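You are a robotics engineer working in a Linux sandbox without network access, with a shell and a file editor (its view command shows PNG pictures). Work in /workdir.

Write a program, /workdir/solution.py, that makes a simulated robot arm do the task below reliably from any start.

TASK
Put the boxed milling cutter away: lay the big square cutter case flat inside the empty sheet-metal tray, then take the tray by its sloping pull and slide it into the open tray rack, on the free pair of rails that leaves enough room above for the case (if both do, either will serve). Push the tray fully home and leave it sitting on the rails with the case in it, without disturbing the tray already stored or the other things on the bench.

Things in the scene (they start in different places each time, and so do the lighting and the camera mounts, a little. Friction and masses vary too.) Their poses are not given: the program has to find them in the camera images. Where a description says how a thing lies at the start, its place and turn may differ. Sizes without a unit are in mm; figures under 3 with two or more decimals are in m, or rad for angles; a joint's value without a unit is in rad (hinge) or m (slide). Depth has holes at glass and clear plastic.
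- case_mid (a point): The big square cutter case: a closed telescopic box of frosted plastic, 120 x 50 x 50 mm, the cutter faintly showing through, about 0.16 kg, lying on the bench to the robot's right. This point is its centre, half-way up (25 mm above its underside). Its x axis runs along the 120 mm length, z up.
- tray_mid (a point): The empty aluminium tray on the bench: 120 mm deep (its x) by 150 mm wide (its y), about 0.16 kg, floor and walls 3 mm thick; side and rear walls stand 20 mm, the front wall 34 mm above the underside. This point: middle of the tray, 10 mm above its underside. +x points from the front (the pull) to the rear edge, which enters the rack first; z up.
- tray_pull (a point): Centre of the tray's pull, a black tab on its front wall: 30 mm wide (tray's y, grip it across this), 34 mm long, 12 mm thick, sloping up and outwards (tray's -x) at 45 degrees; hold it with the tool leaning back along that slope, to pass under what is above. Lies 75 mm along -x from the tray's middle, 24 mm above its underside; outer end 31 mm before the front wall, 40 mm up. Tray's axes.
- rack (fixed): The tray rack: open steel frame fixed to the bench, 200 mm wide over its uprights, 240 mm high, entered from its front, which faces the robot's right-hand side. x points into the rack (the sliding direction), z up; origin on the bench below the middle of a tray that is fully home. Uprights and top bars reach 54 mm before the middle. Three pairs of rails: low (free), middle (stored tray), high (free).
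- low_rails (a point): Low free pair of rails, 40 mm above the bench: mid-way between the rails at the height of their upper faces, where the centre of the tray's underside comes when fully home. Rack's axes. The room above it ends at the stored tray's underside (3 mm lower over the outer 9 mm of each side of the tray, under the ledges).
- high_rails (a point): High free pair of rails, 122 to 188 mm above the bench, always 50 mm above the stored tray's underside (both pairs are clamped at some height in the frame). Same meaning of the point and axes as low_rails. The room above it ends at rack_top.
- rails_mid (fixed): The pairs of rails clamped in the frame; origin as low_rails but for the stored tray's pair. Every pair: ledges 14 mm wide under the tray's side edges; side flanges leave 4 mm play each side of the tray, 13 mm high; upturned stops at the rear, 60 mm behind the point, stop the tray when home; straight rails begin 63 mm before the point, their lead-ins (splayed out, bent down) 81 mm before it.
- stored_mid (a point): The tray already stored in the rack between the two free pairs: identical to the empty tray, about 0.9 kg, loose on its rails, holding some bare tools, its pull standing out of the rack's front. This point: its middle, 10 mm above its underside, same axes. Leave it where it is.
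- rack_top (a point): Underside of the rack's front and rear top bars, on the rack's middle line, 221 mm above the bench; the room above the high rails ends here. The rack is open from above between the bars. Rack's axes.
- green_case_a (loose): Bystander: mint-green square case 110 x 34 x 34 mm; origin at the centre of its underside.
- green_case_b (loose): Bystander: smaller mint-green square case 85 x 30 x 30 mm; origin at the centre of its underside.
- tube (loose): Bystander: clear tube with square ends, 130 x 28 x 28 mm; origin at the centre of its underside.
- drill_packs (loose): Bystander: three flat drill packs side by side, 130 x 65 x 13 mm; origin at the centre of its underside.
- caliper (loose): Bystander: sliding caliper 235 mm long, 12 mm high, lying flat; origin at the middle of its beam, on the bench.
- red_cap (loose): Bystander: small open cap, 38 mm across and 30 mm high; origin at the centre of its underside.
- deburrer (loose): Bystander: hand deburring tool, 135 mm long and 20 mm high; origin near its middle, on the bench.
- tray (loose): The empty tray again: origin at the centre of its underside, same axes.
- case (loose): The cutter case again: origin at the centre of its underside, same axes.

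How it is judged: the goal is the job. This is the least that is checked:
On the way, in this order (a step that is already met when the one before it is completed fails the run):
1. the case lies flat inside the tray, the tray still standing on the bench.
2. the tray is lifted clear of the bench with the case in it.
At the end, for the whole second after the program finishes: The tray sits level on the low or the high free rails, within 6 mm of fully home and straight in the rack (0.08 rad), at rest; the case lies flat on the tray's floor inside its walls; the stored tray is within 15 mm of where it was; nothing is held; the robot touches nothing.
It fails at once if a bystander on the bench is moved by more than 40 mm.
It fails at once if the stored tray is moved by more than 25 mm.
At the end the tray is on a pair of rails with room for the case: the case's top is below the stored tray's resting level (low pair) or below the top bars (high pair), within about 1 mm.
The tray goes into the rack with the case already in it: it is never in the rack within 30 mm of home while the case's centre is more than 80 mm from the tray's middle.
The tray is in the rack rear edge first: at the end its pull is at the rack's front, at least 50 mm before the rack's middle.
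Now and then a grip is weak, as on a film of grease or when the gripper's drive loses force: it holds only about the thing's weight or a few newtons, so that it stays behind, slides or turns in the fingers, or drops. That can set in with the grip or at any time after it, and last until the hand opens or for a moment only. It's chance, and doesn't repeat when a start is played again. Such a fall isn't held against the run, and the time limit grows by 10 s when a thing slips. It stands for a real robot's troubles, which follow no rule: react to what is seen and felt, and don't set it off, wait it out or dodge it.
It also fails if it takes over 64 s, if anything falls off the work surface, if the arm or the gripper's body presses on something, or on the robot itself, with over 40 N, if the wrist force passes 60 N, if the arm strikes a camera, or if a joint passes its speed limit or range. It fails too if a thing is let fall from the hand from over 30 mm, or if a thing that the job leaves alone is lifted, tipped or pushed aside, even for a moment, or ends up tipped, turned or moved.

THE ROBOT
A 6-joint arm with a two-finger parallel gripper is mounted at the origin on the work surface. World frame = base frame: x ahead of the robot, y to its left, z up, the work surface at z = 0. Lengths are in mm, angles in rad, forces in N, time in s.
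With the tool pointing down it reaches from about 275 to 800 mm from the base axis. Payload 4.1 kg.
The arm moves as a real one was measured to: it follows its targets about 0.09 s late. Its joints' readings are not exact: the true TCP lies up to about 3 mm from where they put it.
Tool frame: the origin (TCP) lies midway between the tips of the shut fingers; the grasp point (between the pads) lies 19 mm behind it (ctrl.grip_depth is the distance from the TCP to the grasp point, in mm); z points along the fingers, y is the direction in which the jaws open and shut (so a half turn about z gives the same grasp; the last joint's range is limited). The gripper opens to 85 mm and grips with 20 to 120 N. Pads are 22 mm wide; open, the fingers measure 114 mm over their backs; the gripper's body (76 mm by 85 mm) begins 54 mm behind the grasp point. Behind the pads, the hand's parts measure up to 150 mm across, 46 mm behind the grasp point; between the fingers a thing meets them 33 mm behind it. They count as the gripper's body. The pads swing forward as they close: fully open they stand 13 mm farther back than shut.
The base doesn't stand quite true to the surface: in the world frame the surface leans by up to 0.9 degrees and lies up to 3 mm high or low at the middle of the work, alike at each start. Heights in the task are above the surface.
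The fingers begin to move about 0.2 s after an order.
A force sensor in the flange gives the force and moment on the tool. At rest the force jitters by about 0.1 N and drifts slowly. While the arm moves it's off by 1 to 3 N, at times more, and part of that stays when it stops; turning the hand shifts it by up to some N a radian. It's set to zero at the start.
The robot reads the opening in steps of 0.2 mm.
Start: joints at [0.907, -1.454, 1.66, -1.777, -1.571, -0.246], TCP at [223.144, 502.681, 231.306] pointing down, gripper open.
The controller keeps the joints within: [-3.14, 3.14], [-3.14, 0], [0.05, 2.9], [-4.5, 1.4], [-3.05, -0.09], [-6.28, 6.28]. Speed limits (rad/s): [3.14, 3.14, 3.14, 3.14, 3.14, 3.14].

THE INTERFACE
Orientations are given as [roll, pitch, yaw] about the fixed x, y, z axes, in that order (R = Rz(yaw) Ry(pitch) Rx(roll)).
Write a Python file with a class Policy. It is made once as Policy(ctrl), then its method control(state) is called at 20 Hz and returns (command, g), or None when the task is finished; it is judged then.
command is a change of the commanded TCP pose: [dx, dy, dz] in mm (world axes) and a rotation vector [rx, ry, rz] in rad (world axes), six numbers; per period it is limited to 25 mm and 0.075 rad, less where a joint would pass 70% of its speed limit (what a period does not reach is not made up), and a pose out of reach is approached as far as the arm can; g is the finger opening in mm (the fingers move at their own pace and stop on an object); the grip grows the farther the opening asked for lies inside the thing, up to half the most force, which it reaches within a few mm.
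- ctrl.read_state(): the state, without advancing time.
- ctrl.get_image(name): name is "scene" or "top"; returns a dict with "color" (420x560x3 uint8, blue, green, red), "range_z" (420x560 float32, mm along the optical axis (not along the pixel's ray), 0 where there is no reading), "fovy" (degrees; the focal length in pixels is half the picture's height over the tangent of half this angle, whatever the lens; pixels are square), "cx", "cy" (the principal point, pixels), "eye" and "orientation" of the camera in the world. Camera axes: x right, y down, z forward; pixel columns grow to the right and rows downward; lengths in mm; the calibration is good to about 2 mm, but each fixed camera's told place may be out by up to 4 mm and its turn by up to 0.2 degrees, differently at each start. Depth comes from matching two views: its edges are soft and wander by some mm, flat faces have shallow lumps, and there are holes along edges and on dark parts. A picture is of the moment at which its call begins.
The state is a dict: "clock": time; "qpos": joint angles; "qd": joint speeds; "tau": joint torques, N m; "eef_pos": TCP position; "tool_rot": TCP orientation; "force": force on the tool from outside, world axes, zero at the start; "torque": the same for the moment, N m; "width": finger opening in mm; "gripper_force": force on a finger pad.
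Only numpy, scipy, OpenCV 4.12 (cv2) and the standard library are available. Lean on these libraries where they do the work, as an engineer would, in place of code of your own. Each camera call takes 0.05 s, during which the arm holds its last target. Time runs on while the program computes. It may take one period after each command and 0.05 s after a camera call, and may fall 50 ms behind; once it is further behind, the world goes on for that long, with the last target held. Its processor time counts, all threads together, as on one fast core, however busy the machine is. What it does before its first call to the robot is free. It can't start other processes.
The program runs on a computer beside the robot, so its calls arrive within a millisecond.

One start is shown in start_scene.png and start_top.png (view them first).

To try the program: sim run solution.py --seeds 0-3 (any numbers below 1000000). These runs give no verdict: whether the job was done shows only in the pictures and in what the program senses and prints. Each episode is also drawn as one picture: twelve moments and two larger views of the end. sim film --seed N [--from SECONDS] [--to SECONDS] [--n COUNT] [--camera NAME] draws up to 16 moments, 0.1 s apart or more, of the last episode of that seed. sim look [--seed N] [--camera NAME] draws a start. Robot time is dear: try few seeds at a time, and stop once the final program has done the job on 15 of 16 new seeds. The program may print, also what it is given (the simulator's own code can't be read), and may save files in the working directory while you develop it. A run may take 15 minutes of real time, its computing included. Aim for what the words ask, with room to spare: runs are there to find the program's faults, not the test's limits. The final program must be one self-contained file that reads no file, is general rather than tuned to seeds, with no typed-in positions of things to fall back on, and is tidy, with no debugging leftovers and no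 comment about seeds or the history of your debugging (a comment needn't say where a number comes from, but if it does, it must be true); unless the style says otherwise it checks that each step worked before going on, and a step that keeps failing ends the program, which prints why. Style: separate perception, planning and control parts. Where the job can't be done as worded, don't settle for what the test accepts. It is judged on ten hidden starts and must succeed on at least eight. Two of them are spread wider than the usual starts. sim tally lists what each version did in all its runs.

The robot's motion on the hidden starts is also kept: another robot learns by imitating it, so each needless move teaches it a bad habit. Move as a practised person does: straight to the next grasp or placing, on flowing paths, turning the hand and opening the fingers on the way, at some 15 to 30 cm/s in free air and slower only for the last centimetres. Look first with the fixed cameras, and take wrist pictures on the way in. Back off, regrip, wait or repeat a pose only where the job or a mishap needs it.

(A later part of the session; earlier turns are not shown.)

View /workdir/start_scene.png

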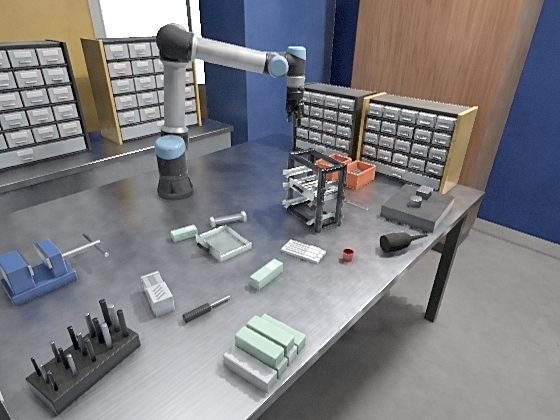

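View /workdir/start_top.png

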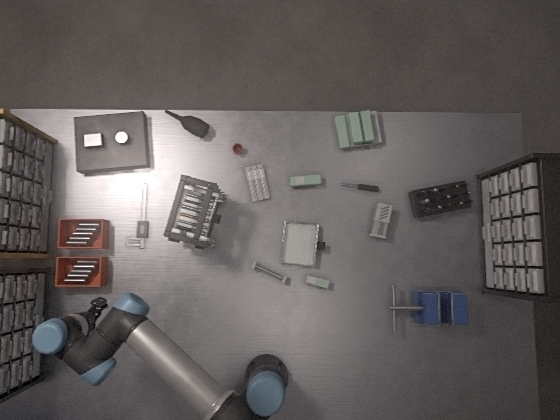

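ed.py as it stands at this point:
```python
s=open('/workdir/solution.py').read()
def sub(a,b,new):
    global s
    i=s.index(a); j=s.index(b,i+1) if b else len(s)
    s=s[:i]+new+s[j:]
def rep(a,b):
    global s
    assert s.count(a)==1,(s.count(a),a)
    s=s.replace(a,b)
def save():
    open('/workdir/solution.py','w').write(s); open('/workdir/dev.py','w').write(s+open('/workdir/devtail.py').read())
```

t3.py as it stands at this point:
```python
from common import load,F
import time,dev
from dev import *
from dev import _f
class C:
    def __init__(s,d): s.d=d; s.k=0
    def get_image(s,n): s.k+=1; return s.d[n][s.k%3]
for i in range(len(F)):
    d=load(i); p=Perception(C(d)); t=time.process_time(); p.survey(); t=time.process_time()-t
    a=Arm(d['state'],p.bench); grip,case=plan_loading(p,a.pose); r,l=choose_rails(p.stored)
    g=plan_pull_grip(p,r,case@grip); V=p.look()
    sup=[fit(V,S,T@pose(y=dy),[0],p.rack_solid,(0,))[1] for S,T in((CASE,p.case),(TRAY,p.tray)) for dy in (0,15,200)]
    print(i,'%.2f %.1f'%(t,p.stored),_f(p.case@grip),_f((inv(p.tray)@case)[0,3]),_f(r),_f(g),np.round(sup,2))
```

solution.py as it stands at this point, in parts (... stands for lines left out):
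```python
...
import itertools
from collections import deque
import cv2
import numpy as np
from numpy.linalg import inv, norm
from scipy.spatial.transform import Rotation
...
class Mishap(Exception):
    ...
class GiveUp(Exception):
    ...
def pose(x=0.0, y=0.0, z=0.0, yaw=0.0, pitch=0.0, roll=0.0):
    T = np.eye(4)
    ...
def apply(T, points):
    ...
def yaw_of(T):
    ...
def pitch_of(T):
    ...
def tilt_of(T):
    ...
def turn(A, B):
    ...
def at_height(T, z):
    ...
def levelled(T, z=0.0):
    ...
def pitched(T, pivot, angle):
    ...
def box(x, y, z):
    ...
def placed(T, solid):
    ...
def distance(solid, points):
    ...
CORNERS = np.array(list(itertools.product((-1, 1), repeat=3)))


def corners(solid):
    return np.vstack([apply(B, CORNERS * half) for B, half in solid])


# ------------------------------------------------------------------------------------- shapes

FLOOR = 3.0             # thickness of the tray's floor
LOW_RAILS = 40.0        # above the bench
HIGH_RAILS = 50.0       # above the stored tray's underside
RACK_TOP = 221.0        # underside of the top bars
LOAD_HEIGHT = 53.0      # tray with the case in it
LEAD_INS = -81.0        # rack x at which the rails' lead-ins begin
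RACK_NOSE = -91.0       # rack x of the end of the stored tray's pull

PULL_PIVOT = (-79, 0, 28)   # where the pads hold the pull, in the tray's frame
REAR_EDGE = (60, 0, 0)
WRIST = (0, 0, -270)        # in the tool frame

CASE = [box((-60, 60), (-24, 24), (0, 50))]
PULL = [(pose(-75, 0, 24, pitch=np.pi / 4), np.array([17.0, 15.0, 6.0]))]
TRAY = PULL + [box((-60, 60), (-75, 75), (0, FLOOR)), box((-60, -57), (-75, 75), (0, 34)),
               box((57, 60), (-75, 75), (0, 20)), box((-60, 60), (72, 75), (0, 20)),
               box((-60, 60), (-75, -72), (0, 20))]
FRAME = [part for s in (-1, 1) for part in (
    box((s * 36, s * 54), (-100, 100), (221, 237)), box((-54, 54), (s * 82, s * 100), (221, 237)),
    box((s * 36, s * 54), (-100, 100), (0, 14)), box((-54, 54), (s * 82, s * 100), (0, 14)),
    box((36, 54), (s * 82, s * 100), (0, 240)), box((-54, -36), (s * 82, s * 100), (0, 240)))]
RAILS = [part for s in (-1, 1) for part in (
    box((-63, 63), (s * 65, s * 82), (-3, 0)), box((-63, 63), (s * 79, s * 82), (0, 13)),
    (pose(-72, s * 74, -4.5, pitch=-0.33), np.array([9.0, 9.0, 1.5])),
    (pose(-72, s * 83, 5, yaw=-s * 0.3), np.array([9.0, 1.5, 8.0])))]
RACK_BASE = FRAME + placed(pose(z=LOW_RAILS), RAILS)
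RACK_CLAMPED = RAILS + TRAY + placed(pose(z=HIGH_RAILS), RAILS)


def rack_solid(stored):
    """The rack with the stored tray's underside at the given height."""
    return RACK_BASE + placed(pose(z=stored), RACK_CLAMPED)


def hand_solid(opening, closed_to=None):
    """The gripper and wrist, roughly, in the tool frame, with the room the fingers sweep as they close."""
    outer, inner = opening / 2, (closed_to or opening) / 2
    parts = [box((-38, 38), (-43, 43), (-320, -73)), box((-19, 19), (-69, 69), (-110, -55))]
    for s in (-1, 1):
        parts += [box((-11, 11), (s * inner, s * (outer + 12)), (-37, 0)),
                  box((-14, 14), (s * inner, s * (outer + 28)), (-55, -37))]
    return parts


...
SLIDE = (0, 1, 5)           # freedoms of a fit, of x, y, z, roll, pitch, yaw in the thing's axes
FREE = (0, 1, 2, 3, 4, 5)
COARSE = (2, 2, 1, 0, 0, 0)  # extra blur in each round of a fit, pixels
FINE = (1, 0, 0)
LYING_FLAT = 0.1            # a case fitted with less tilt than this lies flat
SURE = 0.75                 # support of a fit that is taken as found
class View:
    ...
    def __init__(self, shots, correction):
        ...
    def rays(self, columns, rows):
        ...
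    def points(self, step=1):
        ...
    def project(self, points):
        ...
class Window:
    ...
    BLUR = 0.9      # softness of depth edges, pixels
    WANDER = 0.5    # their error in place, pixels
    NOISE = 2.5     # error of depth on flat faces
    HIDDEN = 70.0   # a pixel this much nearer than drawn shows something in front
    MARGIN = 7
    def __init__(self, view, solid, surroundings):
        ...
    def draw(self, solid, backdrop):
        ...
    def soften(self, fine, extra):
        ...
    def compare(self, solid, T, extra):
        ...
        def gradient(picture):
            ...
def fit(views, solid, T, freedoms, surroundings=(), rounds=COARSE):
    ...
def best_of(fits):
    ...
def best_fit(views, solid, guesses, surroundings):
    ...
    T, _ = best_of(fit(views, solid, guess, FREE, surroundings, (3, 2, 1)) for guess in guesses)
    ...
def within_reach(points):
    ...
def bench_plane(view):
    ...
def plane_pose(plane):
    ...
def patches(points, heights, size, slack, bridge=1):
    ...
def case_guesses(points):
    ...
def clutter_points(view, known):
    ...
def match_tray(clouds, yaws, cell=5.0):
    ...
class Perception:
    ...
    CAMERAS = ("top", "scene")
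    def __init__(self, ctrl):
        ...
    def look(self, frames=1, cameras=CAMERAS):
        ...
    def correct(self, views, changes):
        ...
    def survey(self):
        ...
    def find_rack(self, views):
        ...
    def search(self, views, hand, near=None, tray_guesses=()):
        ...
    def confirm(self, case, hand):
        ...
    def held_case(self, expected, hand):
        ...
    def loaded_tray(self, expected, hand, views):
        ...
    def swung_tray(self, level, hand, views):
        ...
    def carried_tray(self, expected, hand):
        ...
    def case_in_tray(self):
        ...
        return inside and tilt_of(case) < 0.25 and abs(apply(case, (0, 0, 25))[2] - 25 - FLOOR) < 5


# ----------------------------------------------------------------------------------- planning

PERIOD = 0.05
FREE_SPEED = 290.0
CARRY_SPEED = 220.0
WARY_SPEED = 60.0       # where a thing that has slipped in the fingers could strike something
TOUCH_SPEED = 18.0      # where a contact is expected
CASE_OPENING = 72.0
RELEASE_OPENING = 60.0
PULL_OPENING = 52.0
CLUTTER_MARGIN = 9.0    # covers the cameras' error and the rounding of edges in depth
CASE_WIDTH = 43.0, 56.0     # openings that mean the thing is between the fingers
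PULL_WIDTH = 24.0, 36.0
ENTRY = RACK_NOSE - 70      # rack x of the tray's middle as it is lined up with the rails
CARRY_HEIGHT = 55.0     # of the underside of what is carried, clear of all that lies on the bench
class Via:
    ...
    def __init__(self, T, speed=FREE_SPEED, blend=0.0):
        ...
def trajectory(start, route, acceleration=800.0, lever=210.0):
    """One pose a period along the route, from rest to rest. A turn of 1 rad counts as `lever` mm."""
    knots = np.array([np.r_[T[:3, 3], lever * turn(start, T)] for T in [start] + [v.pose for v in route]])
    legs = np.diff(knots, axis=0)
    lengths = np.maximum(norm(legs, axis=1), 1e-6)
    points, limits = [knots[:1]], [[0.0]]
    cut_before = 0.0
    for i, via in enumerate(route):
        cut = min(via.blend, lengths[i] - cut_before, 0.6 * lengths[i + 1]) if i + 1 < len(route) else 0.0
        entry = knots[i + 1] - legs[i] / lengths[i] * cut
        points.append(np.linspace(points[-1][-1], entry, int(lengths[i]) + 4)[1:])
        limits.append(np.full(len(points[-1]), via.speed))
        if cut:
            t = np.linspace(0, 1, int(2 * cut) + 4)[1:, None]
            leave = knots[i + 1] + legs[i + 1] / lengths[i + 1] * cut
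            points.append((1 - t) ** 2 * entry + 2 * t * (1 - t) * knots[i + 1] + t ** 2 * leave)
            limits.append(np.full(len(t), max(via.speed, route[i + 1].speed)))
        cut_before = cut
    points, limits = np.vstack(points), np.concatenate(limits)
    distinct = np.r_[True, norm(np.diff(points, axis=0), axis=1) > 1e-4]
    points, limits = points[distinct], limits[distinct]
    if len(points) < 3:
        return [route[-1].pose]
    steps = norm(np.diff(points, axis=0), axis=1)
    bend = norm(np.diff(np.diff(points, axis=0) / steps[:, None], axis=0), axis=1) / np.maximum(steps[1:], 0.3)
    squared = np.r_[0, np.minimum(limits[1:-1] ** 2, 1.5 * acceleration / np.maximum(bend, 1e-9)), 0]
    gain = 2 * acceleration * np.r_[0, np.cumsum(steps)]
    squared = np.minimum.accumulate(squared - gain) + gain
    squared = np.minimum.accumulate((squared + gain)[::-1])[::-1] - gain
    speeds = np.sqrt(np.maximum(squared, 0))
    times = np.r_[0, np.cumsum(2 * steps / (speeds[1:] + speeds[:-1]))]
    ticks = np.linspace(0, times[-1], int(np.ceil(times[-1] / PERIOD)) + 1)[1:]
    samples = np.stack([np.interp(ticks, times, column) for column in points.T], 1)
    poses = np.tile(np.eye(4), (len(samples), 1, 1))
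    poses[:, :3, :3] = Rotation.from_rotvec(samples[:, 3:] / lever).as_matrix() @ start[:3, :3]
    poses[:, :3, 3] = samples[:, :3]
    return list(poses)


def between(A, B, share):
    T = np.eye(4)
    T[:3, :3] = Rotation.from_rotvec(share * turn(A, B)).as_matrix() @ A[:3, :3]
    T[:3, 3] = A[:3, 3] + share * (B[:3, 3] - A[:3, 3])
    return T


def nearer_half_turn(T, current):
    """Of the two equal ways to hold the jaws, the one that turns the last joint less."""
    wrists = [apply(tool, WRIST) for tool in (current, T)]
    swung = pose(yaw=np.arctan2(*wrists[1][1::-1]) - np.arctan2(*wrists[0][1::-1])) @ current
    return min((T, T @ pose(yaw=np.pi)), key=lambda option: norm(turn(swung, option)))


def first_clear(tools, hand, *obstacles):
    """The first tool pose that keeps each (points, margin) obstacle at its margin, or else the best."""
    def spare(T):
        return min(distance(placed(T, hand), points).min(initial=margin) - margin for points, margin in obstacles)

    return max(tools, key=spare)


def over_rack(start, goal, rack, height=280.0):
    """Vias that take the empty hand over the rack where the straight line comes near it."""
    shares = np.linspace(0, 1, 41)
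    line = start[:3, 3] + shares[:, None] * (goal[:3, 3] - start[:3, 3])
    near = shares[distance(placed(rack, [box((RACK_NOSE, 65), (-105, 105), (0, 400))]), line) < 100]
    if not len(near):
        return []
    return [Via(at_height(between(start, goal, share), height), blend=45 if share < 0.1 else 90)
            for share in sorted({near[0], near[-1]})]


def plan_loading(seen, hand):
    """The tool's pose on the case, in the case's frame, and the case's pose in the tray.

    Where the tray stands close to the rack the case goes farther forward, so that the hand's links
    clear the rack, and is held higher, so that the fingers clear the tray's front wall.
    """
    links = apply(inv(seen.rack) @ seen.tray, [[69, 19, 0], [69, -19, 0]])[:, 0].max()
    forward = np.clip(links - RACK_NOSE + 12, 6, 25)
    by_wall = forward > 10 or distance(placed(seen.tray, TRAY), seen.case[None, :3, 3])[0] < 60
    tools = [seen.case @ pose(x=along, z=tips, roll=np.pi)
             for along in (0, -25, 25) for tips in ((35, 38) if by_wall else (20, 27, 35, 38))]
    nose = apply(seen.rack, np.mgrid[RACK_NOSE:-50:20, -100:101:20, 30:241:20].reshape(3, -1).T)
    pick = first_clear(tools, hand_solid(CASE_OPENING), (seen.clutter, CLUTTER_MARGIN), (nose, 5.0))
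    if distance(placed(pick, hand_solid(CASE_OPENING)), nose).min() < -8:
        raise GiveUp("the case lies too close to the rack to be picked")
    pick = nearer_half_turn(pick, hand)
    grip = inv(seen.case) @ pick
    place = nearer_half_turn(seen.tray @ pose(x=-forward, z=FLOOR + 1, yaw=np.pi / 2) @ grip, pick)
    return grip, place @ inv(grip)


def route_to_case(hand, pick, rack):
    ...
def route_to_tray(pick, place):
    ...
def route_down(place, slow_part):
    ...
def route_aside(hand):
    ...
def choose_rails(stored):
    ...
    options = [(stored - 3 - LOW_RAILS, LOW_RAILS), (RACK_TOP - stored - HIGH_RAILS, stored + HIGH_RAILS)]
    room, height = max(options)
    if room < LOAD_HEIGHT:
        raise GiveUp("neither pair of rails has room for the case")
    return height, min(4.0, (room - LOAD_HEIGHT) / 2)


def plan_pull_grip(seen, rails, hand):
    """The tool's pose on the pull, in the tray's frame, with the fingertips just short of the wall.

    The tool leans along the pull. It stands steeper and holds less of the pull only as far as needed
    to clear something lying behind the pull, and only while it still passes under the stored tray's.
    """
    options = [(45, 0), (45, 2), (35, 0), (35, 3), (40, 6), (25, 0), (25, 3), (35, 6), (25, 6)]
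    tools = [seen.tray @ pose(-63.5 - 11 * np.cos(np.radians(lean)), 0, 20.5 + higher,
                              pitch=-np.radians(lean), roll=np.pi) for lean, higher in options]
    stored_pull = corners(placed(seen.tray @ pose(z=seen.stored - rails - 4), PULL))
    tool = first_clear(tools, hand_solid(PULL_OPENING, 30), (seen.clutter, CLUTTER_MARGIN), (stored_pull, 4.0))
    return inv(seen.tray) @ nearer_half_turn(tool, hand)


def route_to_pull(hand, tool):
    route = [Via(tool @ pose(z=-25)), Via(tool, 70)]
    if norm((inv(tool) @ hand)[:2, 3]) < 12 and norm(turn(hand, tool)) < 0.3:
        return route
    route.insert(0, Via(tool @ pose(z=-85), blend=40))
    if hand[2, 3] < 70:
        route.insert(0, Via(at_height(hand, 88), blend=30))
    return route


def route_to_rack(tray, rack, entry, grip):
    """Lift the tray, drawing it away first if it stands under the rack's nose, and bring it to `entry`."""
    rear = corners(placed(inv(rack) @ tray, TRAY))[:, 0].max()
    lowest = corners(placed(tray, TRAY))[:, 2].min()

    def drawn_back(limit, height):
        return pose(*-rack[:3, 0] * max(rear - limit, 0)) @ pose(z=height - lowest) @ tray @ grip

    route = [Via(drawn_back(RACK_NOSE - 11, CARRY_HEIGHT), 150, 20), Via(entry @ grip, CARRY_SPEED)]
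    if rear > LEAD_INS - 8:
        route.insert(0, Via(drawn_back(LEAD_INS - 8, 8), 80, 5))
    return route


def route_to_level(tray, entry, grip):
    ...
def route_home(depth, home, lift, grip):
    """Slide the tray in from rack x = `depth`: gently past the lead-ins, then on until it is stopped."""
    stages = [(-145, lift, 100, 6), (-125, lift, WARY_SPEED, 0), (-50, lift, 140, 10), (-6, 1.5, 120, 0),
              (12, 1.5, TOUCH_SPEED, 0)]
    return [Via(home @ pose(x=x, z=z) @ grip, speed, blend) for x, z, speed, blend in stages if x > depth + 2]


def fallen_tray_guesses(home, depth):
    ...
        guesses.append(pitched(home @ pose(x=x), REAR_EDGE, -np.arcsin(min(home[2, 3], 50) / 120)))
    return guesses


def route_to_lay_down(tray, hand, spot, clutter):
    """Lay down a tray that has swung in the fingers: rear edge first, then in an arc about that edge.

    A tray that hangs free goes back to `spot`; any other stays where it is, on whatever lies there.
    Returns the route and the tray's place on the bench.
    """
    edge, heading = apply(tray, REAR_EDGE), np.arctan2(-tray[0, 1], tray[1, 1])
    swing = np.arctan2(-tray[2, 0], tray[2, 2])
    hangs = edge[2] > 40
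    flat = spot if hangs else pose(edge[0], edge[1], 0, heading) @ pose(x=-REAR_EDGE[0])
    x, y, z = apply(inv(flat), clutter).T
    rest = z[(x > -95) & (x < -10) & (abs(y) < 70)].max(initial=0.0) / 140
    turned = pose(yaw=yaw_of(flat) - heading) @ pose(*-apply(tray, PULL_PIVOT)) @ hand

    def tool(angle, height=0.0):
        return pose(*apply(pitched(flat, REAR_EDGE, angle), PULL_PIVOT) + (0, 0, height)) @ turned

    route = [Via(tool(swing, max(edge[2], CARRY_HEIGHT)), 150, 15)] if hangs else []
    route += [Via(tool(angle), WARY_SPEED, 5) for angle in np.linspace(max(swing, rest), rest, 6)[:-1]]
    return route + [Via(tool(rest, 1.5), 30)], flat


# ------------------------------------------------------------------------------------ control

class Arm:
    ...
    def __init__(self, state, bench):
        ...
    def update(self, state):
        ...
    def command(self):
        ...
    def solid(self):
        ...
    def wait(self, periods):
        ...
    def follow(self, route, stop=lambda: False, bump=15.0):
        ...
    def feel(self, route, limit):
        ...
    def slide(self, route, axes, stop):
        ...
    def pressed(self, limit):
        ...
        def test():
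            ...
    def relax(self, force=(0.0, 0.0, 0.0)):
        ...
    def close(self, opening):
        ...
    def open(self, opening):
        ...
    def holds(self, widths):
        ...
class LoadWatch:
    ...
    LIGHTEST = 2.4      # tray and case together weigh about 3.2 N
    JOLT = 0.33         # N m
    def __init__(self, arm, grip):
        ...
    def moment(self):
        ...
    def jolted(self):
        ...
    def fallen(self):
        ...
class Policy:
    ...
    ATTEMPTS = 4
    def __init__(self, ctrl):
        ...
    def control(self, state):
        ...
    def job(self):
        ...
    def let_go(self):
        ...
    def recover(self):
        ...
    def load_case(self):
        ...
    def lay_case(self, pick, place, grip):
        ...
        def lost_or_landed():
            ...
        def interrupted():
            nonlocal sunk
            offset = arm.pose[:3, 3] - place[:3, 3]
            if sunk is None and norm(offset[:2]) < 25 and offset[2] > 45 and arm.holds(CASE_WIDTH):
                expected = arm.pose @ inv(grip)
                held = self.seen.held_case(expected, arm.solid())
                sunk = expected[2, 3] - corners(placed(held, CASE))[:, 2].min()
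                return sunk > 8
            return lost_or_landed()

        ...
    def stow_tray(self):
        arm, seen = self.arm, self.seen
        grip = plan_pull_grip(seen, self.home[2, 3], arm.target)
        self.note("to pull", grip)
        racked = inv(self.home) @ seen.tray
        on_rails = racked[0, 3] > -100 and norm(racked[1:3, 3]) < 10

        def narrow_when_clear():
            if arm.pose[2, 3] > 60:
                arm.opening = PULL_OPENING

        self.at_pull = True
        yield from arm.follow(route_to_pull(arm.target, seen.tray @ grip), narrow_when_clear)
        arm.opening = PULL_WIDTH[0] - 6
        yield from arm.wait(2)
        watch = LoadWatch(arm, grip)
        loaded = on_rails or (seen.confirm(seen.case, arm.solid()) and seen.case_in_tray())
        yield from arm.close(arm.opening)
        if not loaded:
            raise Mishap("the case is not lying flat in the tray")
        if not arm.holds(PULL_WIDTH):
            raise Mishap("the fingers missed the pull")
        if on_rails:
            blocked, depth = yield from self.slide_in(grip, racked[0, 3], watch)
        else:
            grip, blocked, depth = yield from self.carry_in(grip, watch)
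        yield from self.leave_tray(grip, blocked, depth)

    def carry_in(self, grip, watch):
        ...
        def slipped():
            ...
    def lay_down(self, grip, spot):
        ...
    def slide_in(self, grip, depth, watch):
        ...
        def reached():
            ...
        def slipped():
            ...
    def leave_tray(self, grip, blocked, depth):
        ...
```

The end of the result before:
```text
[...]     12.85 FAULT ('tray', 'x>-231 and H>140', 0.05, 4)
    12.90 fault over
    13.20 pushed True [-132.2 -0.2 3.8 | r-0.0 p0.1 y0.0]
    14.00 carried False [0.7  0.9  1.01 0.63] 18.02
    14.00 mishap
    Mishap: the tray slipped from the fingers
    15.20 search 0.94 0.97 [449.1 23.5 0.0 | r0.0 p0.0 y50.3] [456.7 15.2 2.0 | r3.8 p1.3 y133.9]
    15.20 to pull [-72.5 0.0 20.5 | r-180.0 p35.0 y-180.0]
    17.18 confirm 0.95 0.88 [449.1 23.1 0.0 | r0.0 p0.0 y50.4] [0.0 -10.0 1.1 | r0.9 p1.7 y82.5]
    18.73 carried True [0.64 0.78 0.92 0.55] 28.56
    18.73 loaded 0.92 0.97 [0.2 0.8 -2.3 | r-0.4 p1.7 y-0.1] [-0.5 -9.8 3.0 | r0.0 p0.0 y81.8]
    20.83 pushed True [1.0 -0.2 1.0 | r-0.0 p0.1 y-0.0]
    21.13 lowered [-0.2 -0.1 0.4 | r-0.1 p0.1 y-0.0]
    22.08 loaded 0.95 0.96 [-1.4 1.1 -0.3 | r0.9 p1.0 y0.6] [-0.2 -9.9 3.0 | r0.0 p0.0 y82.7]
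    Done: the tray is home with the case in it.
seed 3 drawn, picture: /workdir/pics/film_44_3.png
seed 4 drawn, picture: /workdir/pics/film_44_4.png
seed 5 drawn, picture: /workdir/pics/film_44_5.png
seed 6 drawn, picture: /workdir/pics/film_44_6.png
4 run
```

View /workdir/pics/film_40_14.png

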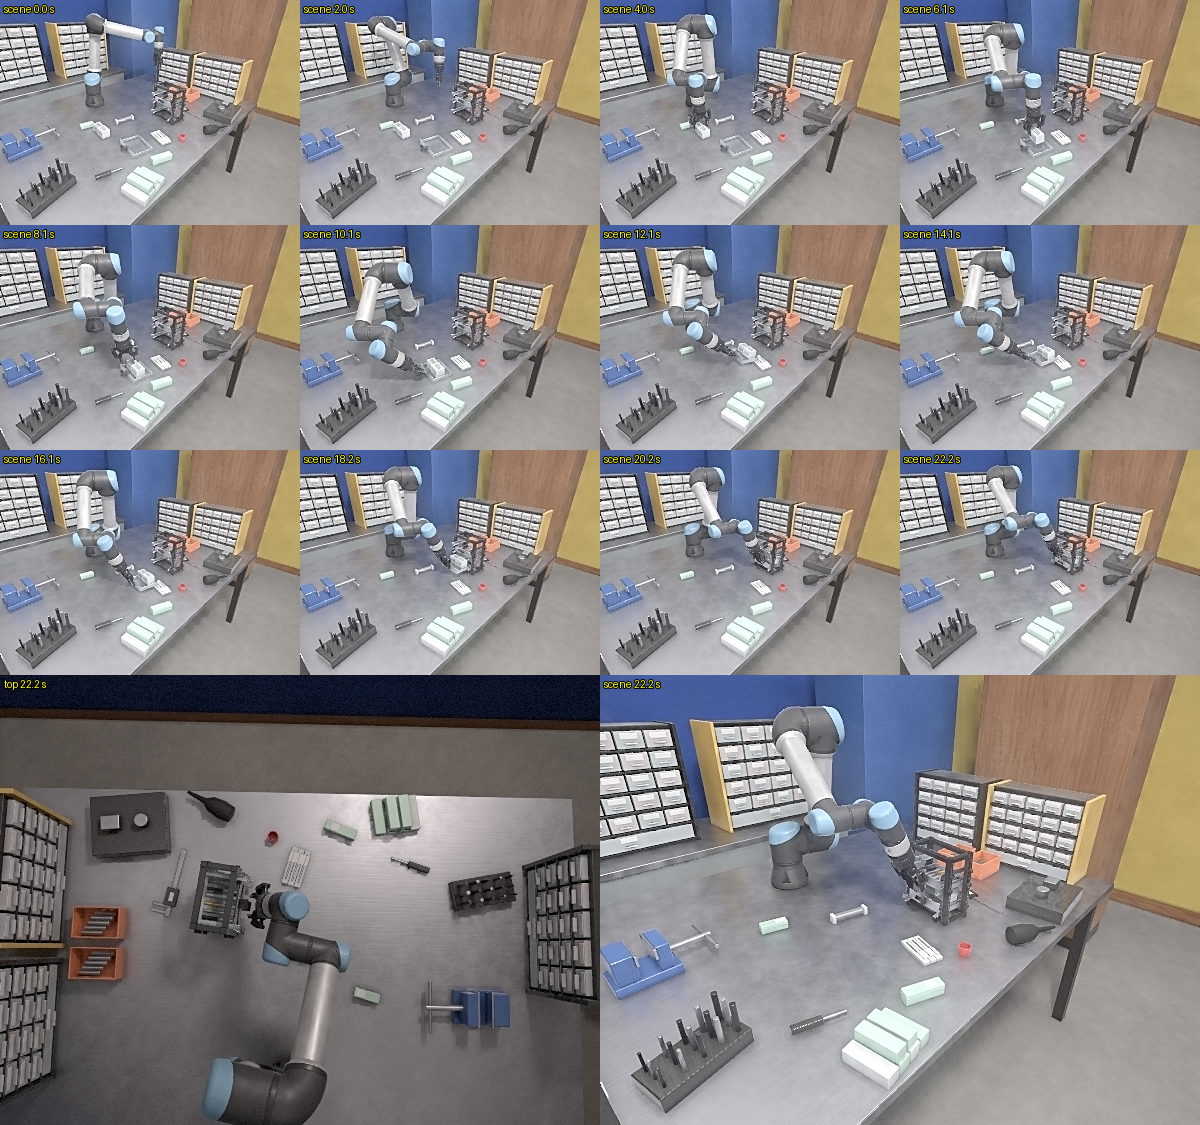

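```bash
cd /workdir; sim film --seed 5 --from 24.9 --to 26.75 --n 4 --camera top; cat > ik.py <<'E'
from solution import *
from scipy.optimize import least_squares
np.set_printoptions(precision=2,suppress=True,linewidth=200)
def fk(q):
    T=pose(yaw=np.pi);O=[]
    for t,d,a,al in zip(q,[162.5,0,0,133.3,99.7,272.9],[0,-425,-392.2,0,0,0],[np.pi/2,0,0,np.pi/2,-np.pi/2,0]):
        c,s,ca,sa=np.cos(t),np.sin(t),np.cos(al),np.sin(al)
        T=T@np.array([[c,-s*ca,s*sa,a*c],[s,c*ca,-c*sa,a*s],[0,sa,ca,d],[0,0,0,1]]);O.append(T)
    return O
def ik(T,q):
    def r(q):
        F=fk(q)[-1]; return np.r_[F[:3,3]-T[:3,3],200*np.cross(F[:3,2],T[:3,2]),q[5]]
    o=least_squares(r,q); return o.x,o.cost
def seg(a,b,n=25): return np.linspace(a,b,n)
def gaps(q):
    O=fk(q); ax=O[0][:3,2]; P=[o[:3,3] for o in O]
    upper=seg(P[0]+ax*138,P[1]+ax*138); base=seg([0,0,0],[0,0,200]); sh=seg(P[0],P[0]+ax*160)
    w=np.vstack([seg(P[2],P[3]),seg(P[3],P[4]),seg(P[4],P[5])])
    d=lambda A:norm(A[:,None]-w,axis=2).min()
    return np.array([d(upper),d(base),d(sh)])
def show(name,tray,lean=45):
    T=tray@pose(-71.3,0,20.5,pitch=-np.radians(lean),roll=np.pi); q,c=ik(T,[-0.6,-1.5,2.2,-2.2,-1.2,0])
    print(name,lean,q[:5],'%.0f'%c,gaps(q),'wrist r %.0f'%norm(apply(T,WRIST)[:2]))
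if __name__=='__main__':
    d=np.radians
    tr=pose(326,98,14.6,d(63),0,d(-11.6))
    for l in (45,35,25): show('crash',tr,l)
    show('crash pre',tr@pose(-60,0,60))
    for x,y,a in ((434,286,61),(436,180,65),(470,137,70),(430,140,60),(430,200,60),(400,120,55),(400,200,50),(390,300,50),(700,380,90)):
        for z in (44,160):
          for l in (45,30): show(f'entry {x} {y} {a} {z}',pose(x,y,z,d(a))@pose(-161),l)
    for x,y,a in ((430,20,50),(430,-30,50),(430,-180,50),(400,40,40),(400,-100,40),(430,20,105),(680,-200,110)):
        show(f'tray {x} {y} {a}',pose(x,y,0,d(a)));show('   pre',pose(x,y,60,d(a))@pose(-60))
E
python3 ik.py
```

```text
picture: /workdir/pics/part_1_5.png
crash 45 [-1.32 -2.18  2.82 -1.65 -0.96] 0 [123.51 105.04 113.7 ] wrist r 205
crash 35 [-1.18 -2.34  2.83 -1.76 -1.  ] 0 [119.79  96.72 121.89] wrist r 198
crash 25 [-0.96 -2.36  2.84 -2.01 -1.09] 0 [117.31  93.86 127.7 ] wrist r 199
crash pre 45 [-1.59 -2.3   2.65 -1.23 -1.12] 0 [ 94.98 169.81  78.77] wrist r 210
entry 434 286 61 44 45 [-0.94 -2.05  2.72 -1.84 -0.87] 0 [160.86 147.48 174.01] wrist r 244
entry 434 286 61 44 30 [-0.69 -2.06  2.67 -2.09 -1.06] 0 [176.82 164.62 191.92] wrist r 258
entry 434 286 61 160 45 [-0.94 -2.27  2.46 -1.37 -0.87] 0 [201.97 239.8  187.8 ] wrist r 244
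entry 434 286 61 160 30 [-0.69 -2.24  2.42 -1.64 -1.06] 0 [233.96 257.52 223.75] wrist r 258
entry 436 180 65 44 45 [-1.09 -1.73  2.5  -1.79 -0.98] 0 [235.6  241.34 234.53] wrist r 328
entry 436 180 65 44 30 [-0.93 -1.84  2.51 -1.98 -1.12] 0 [231.01 232.5  253.06] wrist r 320
entry 436 180 65 160 45 [-1.09 -1.94  2.29 -1.37 -0.98] 0 [235.53 311.6  222.36] wrist r 328
entry 436 180 65 160 30 [-0.93 -2.02  2.28 -1.57 -1.12] 0 [254.02 311.52 244.83] wrist r 320
entry 470 137 70 44 45 [-1.01 -1.49  2.28 -1.81 -0.98] 0 [298.42 329.24 319.94] wrist r 417
entry 470 137 70 44 30 [-0.88 -1.6   2.32 -2.   -1.13] 0 [288.5  312.24 329.51] wrist r 402
entry 470 137 70 160 45 [-1.01 -1.68  2.1  -1.44 -0.98] 0 [315.46 383.71 305.74] wrist r 417
entry 470 137 70 160 30 [-0.88 -1.77  2.12 -1.63 -1.13] 0 [330.64 375.34 323.81] wrist r 402
entry 430 140 60 44 45 [-1.25 -1.77  2.52 -1.73 -1.01] 0 [222.08 231.64 212.44] wrist r 315
entry 430 140 60 44 30 [-1.08 -1.9   2.54 -1.92 -1.13] 0 [222.39 220.52 230.31] wrist r 304
entry 430 140 60 160 45 [-1.25 -1.98  2.3  -1.31 -1.01] 0 [211.86 305.3  198.01] wrist r 315
entry 430 140 60 160 30 [-1.08 -2.07  2.3  -1.5  -1.13] 0 [230.06 303.76 220.31] wrist r 304
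entry 430 200 60 44 45 [-1.17 -1.92  2.62 -1.73 -0.97] 0 [193.43 189.19 183.52] wrist r 275
entry 430 200 60 44 30 [-0.96 -2.01  2.61 -1.93 -1.1 ] 0 [197.3  188.54 208.21] wrist r 273
entry 430 200 60 160 45 [-1.17 -2.13  2.38 -1.29 -0.97] 0 [195.06 272.87 179.64] wrist r 275
entry 430 200 60 160 30 [-0.96 -2.18  2.36 -1.51 -1.1 ] 0 [216.76 279.11 205.53] wrist r 273
entry 400 120 55 44 45 [-1.47 -1.92  2.59 -1.59 -1.09] 0 [167.29 201.09 156.65] wrist r 276
entry 400 120 55 44 30 [-1.3  -2.08  2.61 -1.75 -1.18] 0 [180.63 189.04 173.12] wrist r 262
entry 400 120 55 160 45 [-1.47 -2.11  2.35 -1.16 -1.09] 0 [155.11 264.35 138.68] wrist r 276
entry 400 120 55 160 30 [-1.3  -2.22  2.35 -1.35 -1.18] 0 [172.2  268.92 160.36] wrist r 262
entry 400 200 50 44 45 [-1.63 -2.49  2.75 -1.15 -1.13] 0 [ 67.5  126.52  51.19] wrist r 178
entry 400 200 50 44 30 [-1.29 -2.57  2.73 -1.42 -1.14] 0 [101.47 134.63  89.76] wrist r 183
entry 400 200 50 160 45 [-1.63 -2.54  2.46 -0.81 -1.13] 0 [ 98.37 210.26  86.53] wrist r 178
entry 400 200 50 160 30 [-1.29 -2.57  2.43 -1.12 -1.14] 0 [119.76 229.14 101.23] wrist r 183
entry 390 300 50 44 45 [-1.8  -3.17  2.71 -0.38 -1.28] 36 [ 33.04 145.99  64.83] wrist r 120
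entry 390 300 50 44 30 [-0.93 -2.89  2.77 -1.32 -1.06] 0 [ 89.19 116.15  75.67] wrist r 155
entry 390 300 50 160 45 [-1.8  -2.94  2.42 -0.33 -1.28] 36 [ 63.7  202.36 143.32] wrist r 120
entry 390 300 50 160 30 [-0.93 -2.77  2.48 -1.14 -1.06] 0 [130.66 230.97 112.65] wrist r 155
entry 700 380 90 44 45 [-0.26 -0.9   1.48 -1.9  -0.82] 0 [392.23 597.67 603.95] wrist r 701
entry 700 380 90 44 30 [-0.18 -0.95  1.47 -1.99 -1.06] 0 [392.23 598.44 606.51] wrist r 700
entry 700 380 90 160 45 [-0.26 -1.02  1.35 -1.65 -0.82] 0 [392.23 624.23 637.12] wrist r 701
entry 700 380 90 160 30 [-0.18 -1.05  1.32 -1.74 -1.06] 0 [392.23 630.32 644.76] wrist r 700
tray 430 20 50 45 [-1.04 -1.57  2.63 -2.3  -0.84] 0 [193.73 199.28 211.03] wrist r 318
   pre 45 [-1.23 -1.8   2.51 -1.82 -0.92] 0 [230.11 232.69 238.78] wrist r 318
tray 430 -30 50 45 [-1.12 -1.51  2.53 -2.21 -0.87] 0 [224.18 235.81 246.71] wrist r 349
   pre 45 [-1.28 -1.68  2.42 -1.8  -0.94] 0 [259.22 271.39 268.67] wrist r 355
tray 430 -180 50 45 [-1.27 -1.29  2.21 -1.99 -0.93] 0 [314.96 360.24 368.41] wrist r 462
   pre 45 [-1.37 -1.38  2.09 -1.72 -0.99] 0 [341.51 399.48 373.69] wrist r 482
tray 400 40 40 45 [-1.18 -1.84  2.84 -2.28 -0.83] 0 [117.48 108.47 127.87] wrist r 237
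   pre 45 [-1.47 -2.2   2.69 -1.55 -0.94] 0 [149.35 155.54 137.3 ] wrist r 227
tray 400 -100 40 45 [-1.35 -1.55  2.56 -2.15 -0.89] 0 [214.54 223.   235.08] wrist r 334
   pre 45 [-1.51 -1.72  2.44 -1.75 -0.97] 0 [253.03 262.59 248.4 ] wrist r 343
tray 430 20 105 45 [-0.69 -1.14  1.91 -1.66 -1.15] 0 [369.39 451.13 412.97] wrist r 550
   pre 45 [-0.75 -1.16  1.73 -1.44 -1.18] 0 [387.26 476.13 428.24] wrist r 590
tray 680 -200 110 45 [-0.68 -0.23  0.18 -0.81 -1.2 ] 0 [392.23 753.3  733.87] wrist r 890
   pre 45 [-0.73 -0.22 -0.   -0.76 -1.18] 499 [383.61 776.43 748.12] wrist r 937
```

View /workdir/pics/part_1_5.png

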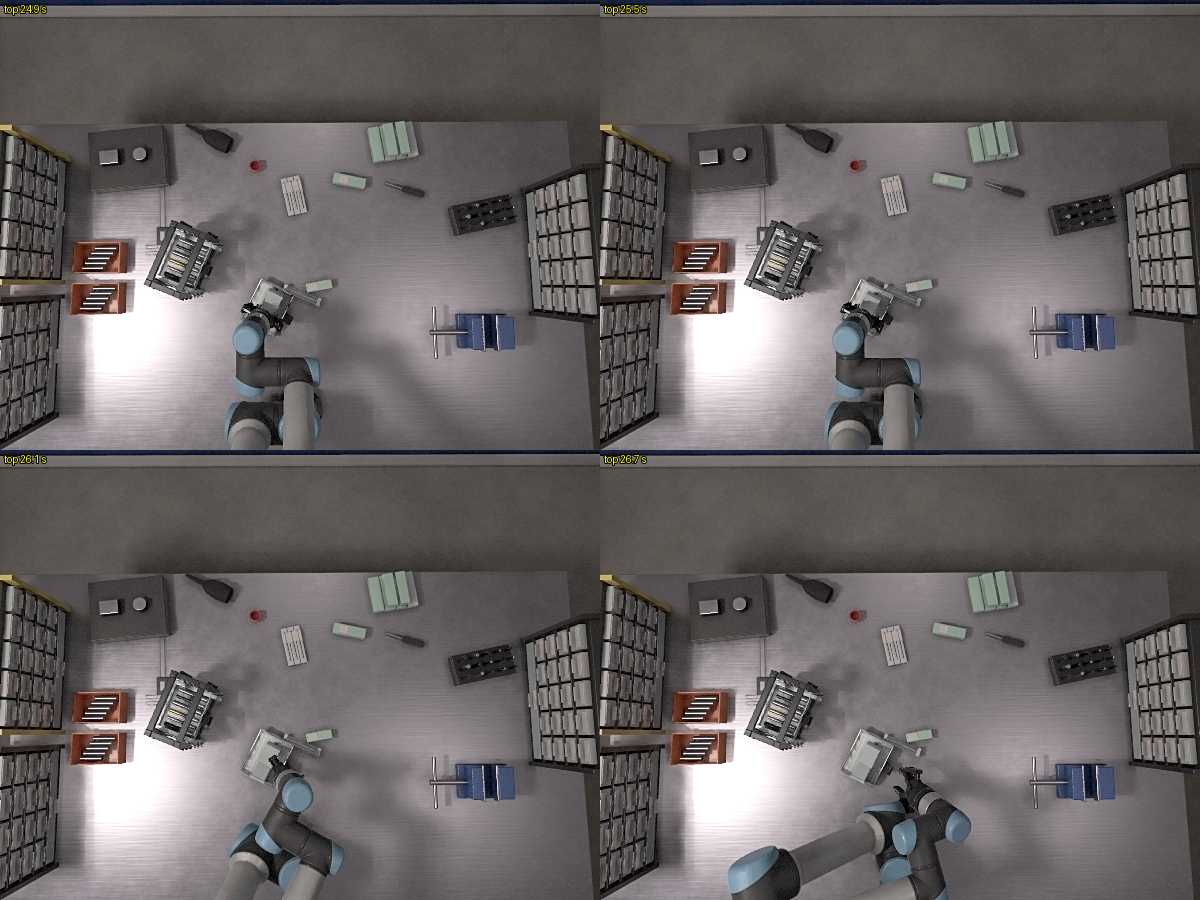

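```bash
cd /workdir; python3 - <<'E'
from ed import *
import ed
rep("WRIST = (0, 0, -270)        # in the tool frame\n","")
rep('''def hand_solid''','''WRIST = np.array([0, 0, -273.0])    # where the last two joint axes cross, in the tool frame
SHOULDER = np.array([0, 0, 162.5])
UPPER_ARM, FOREARM, WRIST_OFFSET, WRIST_LINK = 425.0, 392.2, 133.3, 99.7


def posture(tools):
    """For tool poses: the base and elbow angles, the shoulder's axis and the span shoulder to forearm's end."""
    wrist = tools[..., :3, :3] @ WRIST + tools[..., :3, 3]
    radius = np.maximum(norm(wrist[..., :2], axis=-1), WRIST_OFFSET)
    base = np.arctan2(wrist[..., 1], wrist[..., 0]) - np.arcsin(WRIST_OFFSET / radius)
    axis = np.stack([-np.sin(base), np.cos(base), 0 * base], -1)
    link = np.cross(tools[..., :3, 2], axis)
    link /= norm(link, axis=-1, keepdims=True)
    span = norm(wrist - WRIST_LINK * link - WRIST_OFFSET * axis - SHOULDER, axis=-1)
    elbow = np.arccos(np.clip((span ** 2 - UPPER_ARM ** 2 - FOREARM ** 2) / (2 * UPPER_ARM * FOREARM), -1, 1))
    return base, elbow, axis, span


def hand_solid''')
sub('    ticks = np.linspace(0, times','def between','''    poses = np.tile(np.eye(4), (len(points), 1, 1))
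    poses[:, :3, :3] = Rotation.from_rotvec(points[:, 3:] / lever).as_matrix() @ start[:3, :3]
    poses[:, :3, 3] = points[:, :3]
    joint_steps = np.abs(np.diff(posture(poses)[:2])).max(0)
    times = np.r_[0, np.cumsum(np.maximum(2 * steps / (speeds[1:] + speeds[:-1]), joint_steps / JOINT_SPEED))]
    ticks = np.linspace(0, times[-1], int(np.ceil(times[-1] / PERIOD)) + 1)[1:]
    samples = np.stack([np.interp(ticks, times, column) for column in points.T], 1)
    return list(as_poses(samples))


''')
rep("    times = np.r_[0, np.cumsum(2 * steps / (speeds[1:] + speeds[:-1]))]\n","")
rep('''    poses = np.tile(np.eye(4), (len(points), 1, 1))
    poses[:, :3, :3] = Rotation.from_rotvec(points[:, 3:] / lever).as_matrix() @ start[:3, :3]
    poses[:, :3, 3] = points[:, :3]
    joint_steps = np.abs(np.diff(posture(poses)[:2])).max(0)
''','''    joint_steps = np.abs(np.diff(posture(as_poses(points))[:2])).max(0)
''')
rep('''    knots = np.array(''','''    def as_poses(rows):
        poses = np.tile(np.eye(4), (len(rows), 1, 1))
        poses[:, :3, :3] = Rotation.from_rotvec(rows[:, 3:] / lever).as_matrix() @ start[:3, :3]
        poses[:, :3, 3] = rows[:, :3]
        return poses

    knots = np.array(''')
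rep("CARRY_SPEED = 220.0\n","CARRY_SPEED = 220.0\nJOINT_SPEED = 1.4       # rad/s, for the base and the elbow\n")
sub('def first_clear','def over_rack','''def shortfall(solid, points, margin):
    """By how much the points come nearer to the solid than the margin."""
    return margin - distance(solid, points).min(initial=margin)


def strain(tool):
    """By how much the arm is too stretched or folded at this pose, or the hand too near the shoulder."""
    _, _, axis, span = posture(tool)
    shoulder = SHOULDER + np.linspace(0, 160, 9)[:, None] * axis
    return max(span - 795, 125 - span, shortfall(placed(tool, hand_solid(PULL_OPENING)), shoulder, 80.0))


''')
sub("    pick = first_clear(","    grip = inv(seen.case) @ pick",'''
    def crowding(tool):
        parts = placed(tool, hand_solid(CASE_OPENING))
        return max(shortfall(parts, seen.clutter, CLUTTER_MARGIN), shortfall(parts, nose, 5.0))

    pick = min(tools, key=crowding)
    if shortfall(placed(pick, hand_solid(CASE_OPENING)), nose, 0.0) > 8 or strain(pick) > 20:
        raise GiveUp("the case lies where the hand cannot get at it")
    pick = nearer_half_turn(pick, hand)
''')
sub('def plan_pull_grip','def route_to_pull','''def plan_pull_grip(seen, home, hand):
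    """The tool's pose on the pull, in the tray's frame, with the fingertips just short of the wall.

    The tool leans along the pull. It stands steeper and holds less of the pull only as far as needed
    to clear something lying behind the pull or to ease the arm, and only while it still passes under
    the stored tray's pull.
    """
    options = [(45, 0), (45, 2), (35, 0), (35, 3), (40, 6), (25, 0), (25, 3), (35, 6), (25, 6)]
    grips = [pose(-63.5 - 11 * np.cos(np.radians(lean)), 0, 20.5 + higher, pitch=-np.radians(lean), roll=np.pi)
             for lean, higher in options]
    parts = hand_solid(PULL_OPENING, 30)
    clutter = apply(inv(seen.tray), seen.clutter)
    stored_pull = corners(placed(pose(z=seen.stored - home[2, 3] - 4), PULL))

    def trouble(grip):
        extremes = seen.tray @ grip, seen.tray @ grip @ pose(z=-70), home @ pose(x=ENTRY) @ grip
        return max(shortfall(placed(grip, parts), clutter, CLUTTER_MARGIN),
                   3 * shortfall(placed(grip, parts), stored_pull, 4.0), max(map(strain, extremes)) / 3)

    return inv(seen.tray) @ nearer_half_turn(seen.tray @ min(grips, key=trouble), hand)


''')
rep("plan_pull_grip(seen, self.home[2, 3], arm.target)","plan_pull_grip(seen, self.home, arm.target)")
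rep("hangs = edge[2] > 40","hangs = edge[2] > 40 or swing > 1.0")
rep("    route = [Via(tool(swing, max(edge[2], CARRY_HEIGHT)), 150, 15)] if hangs else []\n",
'''    route = []
    if hangs:
        height = max(edge[2], CARRY_HEIGHT + 10)
        route = [Via(pose(z=height - edge[2]) @ hand, 100, 15), Via(tool(swing, height), 150, 15)]
''')
rep("A tray that hangs free goes","A tray that hangs free or steeply goes")
rep("sunk = expected[2, 3] - corners(placed(held, CASE))[:, 2].min()","sunk = lowest(placed(expected, CASE)) - lowest(placed(held, CASE))")
rep('''    lowest = corners(placed(tray, TRAY))[:, 2].min()
''','''    underside = lowest(placed(tray, TRAY))
''')
rep("height - lowest)","height - underside)")
rep('''# ------------------------------------------------------------------------------------- shapes''','''def lowest(solid):
    return corners(solid)[:, 2].min()


# ------------------------------------------------------------------------------------- shapes''')
rep("(-6, 1.5, 120, 0)","(-7.5, 1.5, 120, 0)")
rep("TOUCH_SPEED = 18.0 ","TOUCH_SPEED = 16.0 ")
save()
E
sed -i 's/plan_pull_grip(p,r,/plan_pull_grip(p,p.rack@pose(z=r),/; s/p=Perception(C(d));/p=Perception(C(d)); p.note=lambda *a:0;/' t3.py; OMP_NUM_THREADS=1 python3 t3.py | awk '{print $1,$2,$6,$12,$15,$18}' | tr '\n' ';'
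cat > t5.py <<'E'
from ik import *
import types,time
d=np.radians
for name,tr in (('crash pre',pose(326,98,14.6,d(63),0,d(-11.6))@pose(-50,0,50)),('s11 entry low',pose(434,286,44,d(61))@pose(-161)),('corner',pose(430,350,44,d(60))@pose(-161)),('corner hi',pose(430,350,160,d(60))@pose(-161)),('wide',pose(400,300,44,d(55))@pose(-161)),('far',pose(644,-180,0,d(104))@pose(-50,0,50))):
    for l in (45,35,25):
        T=tr@pose(-71.3,0,20.5,pitch=-d(l),roll=np.pi); show(name,tr,l); print('     ',np.array(posture(T)[:2]),'strain %.0f'%strain(T))
t=time.process_time(); trajectory(pose(223,503,231,1,roll=np.pi),[Via(pose(350,100,280,.5,roll=np.pi),blend=90),Via(pose(500,-400,100,0,roll=np.pi))]); print(time.process_time()-t)
E
python3 t5.py
```

```text
0 1.14 20.0 40.00 20.5 p45.0;1 1.17 20.0 40.00 20.5 p45.0;2 0.77 20.0 40.00 20.5 p45.0;3 0.90 20.0 148.45 20.5 p45.0;4 0.84 20.0 133.90 20.5 p45.0;5 0.89 20.0 153.18 20.5 p45.0;6 0.69 20.0 128.02 20.5 p45.0;7 0.70 20.0 40.00 20.5 p45.0;8 1.17 20.0 122.17 20.5 p45.0;9 0.66 20.0 150.78 20.5 p45.0;10 0.86 20.0 40.00 20.5 p45.0;11 1.14 20.0 126.44 26.5 p25.0;12 1.12 20.0 40.00 20.5 p45.0;13 1.12 35.0 40.00 20.5 p45.0;14 0.68 20.0 40.00 20.5 p45.0;15 0.78 20.0 40.00 20.5 p45.0;16 1.13 20.0 40.00 20.5 p45.0;17 1.25 20.0 150.00 20.5 p35.0;18 0.97 20.0 40.00 20.5 p45.0;19 1.05 20.0 40.00 20.5 p45.0;20 1.06 20.0 128.22 20.5 p45.0;21 1.14 20.0 149.84 20.5 p45.0;22 1.11 20.0 40.00 20.5 p45.0;23 1.12 20.0 135.75 20.5 p45.0;crash pre 45 [-1.55 -2.29  2.68 -1.27 -1.1 ] 0 [ 98.51 158.48  83.2 ] wrist r 209
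      [-1.55  2.68] strain 59
crash pre 35 [-1.46 -2.49  2.68 -1.31 -1.1 ] 0 [101.4  153.95  86.84] wrist r 192
      [-1.46  2.68] strain 62
crash pre 25 [-1.3  -2.6   2.69 -1.45 -1.14] 0 [114.32 149.   102.62] wrist r 182
      [-1.3   2.69] strain 48
s11 entry low 45 [-0.94 -2.05  2.72 -1.84 -0.87] 0 [160.86 147.48 174.01] wrist r 243
      [-0.94  2.72] strain 0
s11 entry low 35 [-0.78 -2.07  2.69 -2.01 -0.99] 0 [169.86 156.7  184.22] wrist r 251
      [-0.78  2.69] strain 0
s11 entry low 25 [-0.59 -2.03  2.65 -2.15 -1.14] 0 [185.46 174.62 201.46] wrist r 266
      [-0.59  2.65] strain 0
corner 45 [-0.74 -2.17  2.81 -2.   -0.81] 0 [127.37 108.74 138.27] wrist r 218
      [-0.74  2.81] strain 0
corner 35 [-0.54 -2.1   2.76 -2.21 -0.96] 0 [146.63 130.51 158.59] wrist r 236
      [-0.54  2.76] strain 0
corner 25 [-0.35 -2.02  2.68 -2.32 -1.14] 0 [173.7  162.28 188.47] wrist r 261
      [-0.35  2.68] strain 0
corner hi 45 [-0.74 -2.4   2.54 -1.5  -0.81] 0 [205.87 208.56 193.39] wrist r 218
      [-0.74  2.54] strain 0
corner hi 35 [-0.54 -2.33  2.5  -1.73 -0.96] 0 [234.8  226.38 224.81] wrist r 236
      [-0.54  2.5 ] strain 0
corner hi 25 [-0.35 -2.23  2.43 -1.86 -1.14] 0 [255.87 252.7  257.21] wrist r 261
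      [-0.35  2.43] strain 0
wide 45 [-1.25 -2.68  2.79 -1.14 -0.97] 0 [ 76.84 109.15  60.81] wrist r 163
      [-1.26  2.79] strain 64
wide 35 [-0.95 -2.61  2.78 -1.52 -1.  ] 0 [115.41 112.66 104.06] wrist r 178
      [-0.95  2.78] strain 40
wide 25 [-0.65 -2.42  2.76 -1.89 -1.13] 0 [147.45 124.5  153.35] wrist r 201
      [-0.65  2.76] strain 0
far 45 [-0.75 -0.41  0.43 -0.89 -1.17] 0 [392.23 736.23 706.83] wrist r 868
      [-0.75  0.43] strain 4
far 35 [-0.72 -0.58  0.71 -1.18 -1.24] 0 [392.23 736.23 710.63] wrist r 841
      [-0.72  0.71] strain 0
far 25 [-0.69 -0.7   0.92 -1.43 -1.32] 0 [392.23 724.1  715.26] wrist r 812
      [-0.69  0.92] strain 0
0.004541837999999965
```

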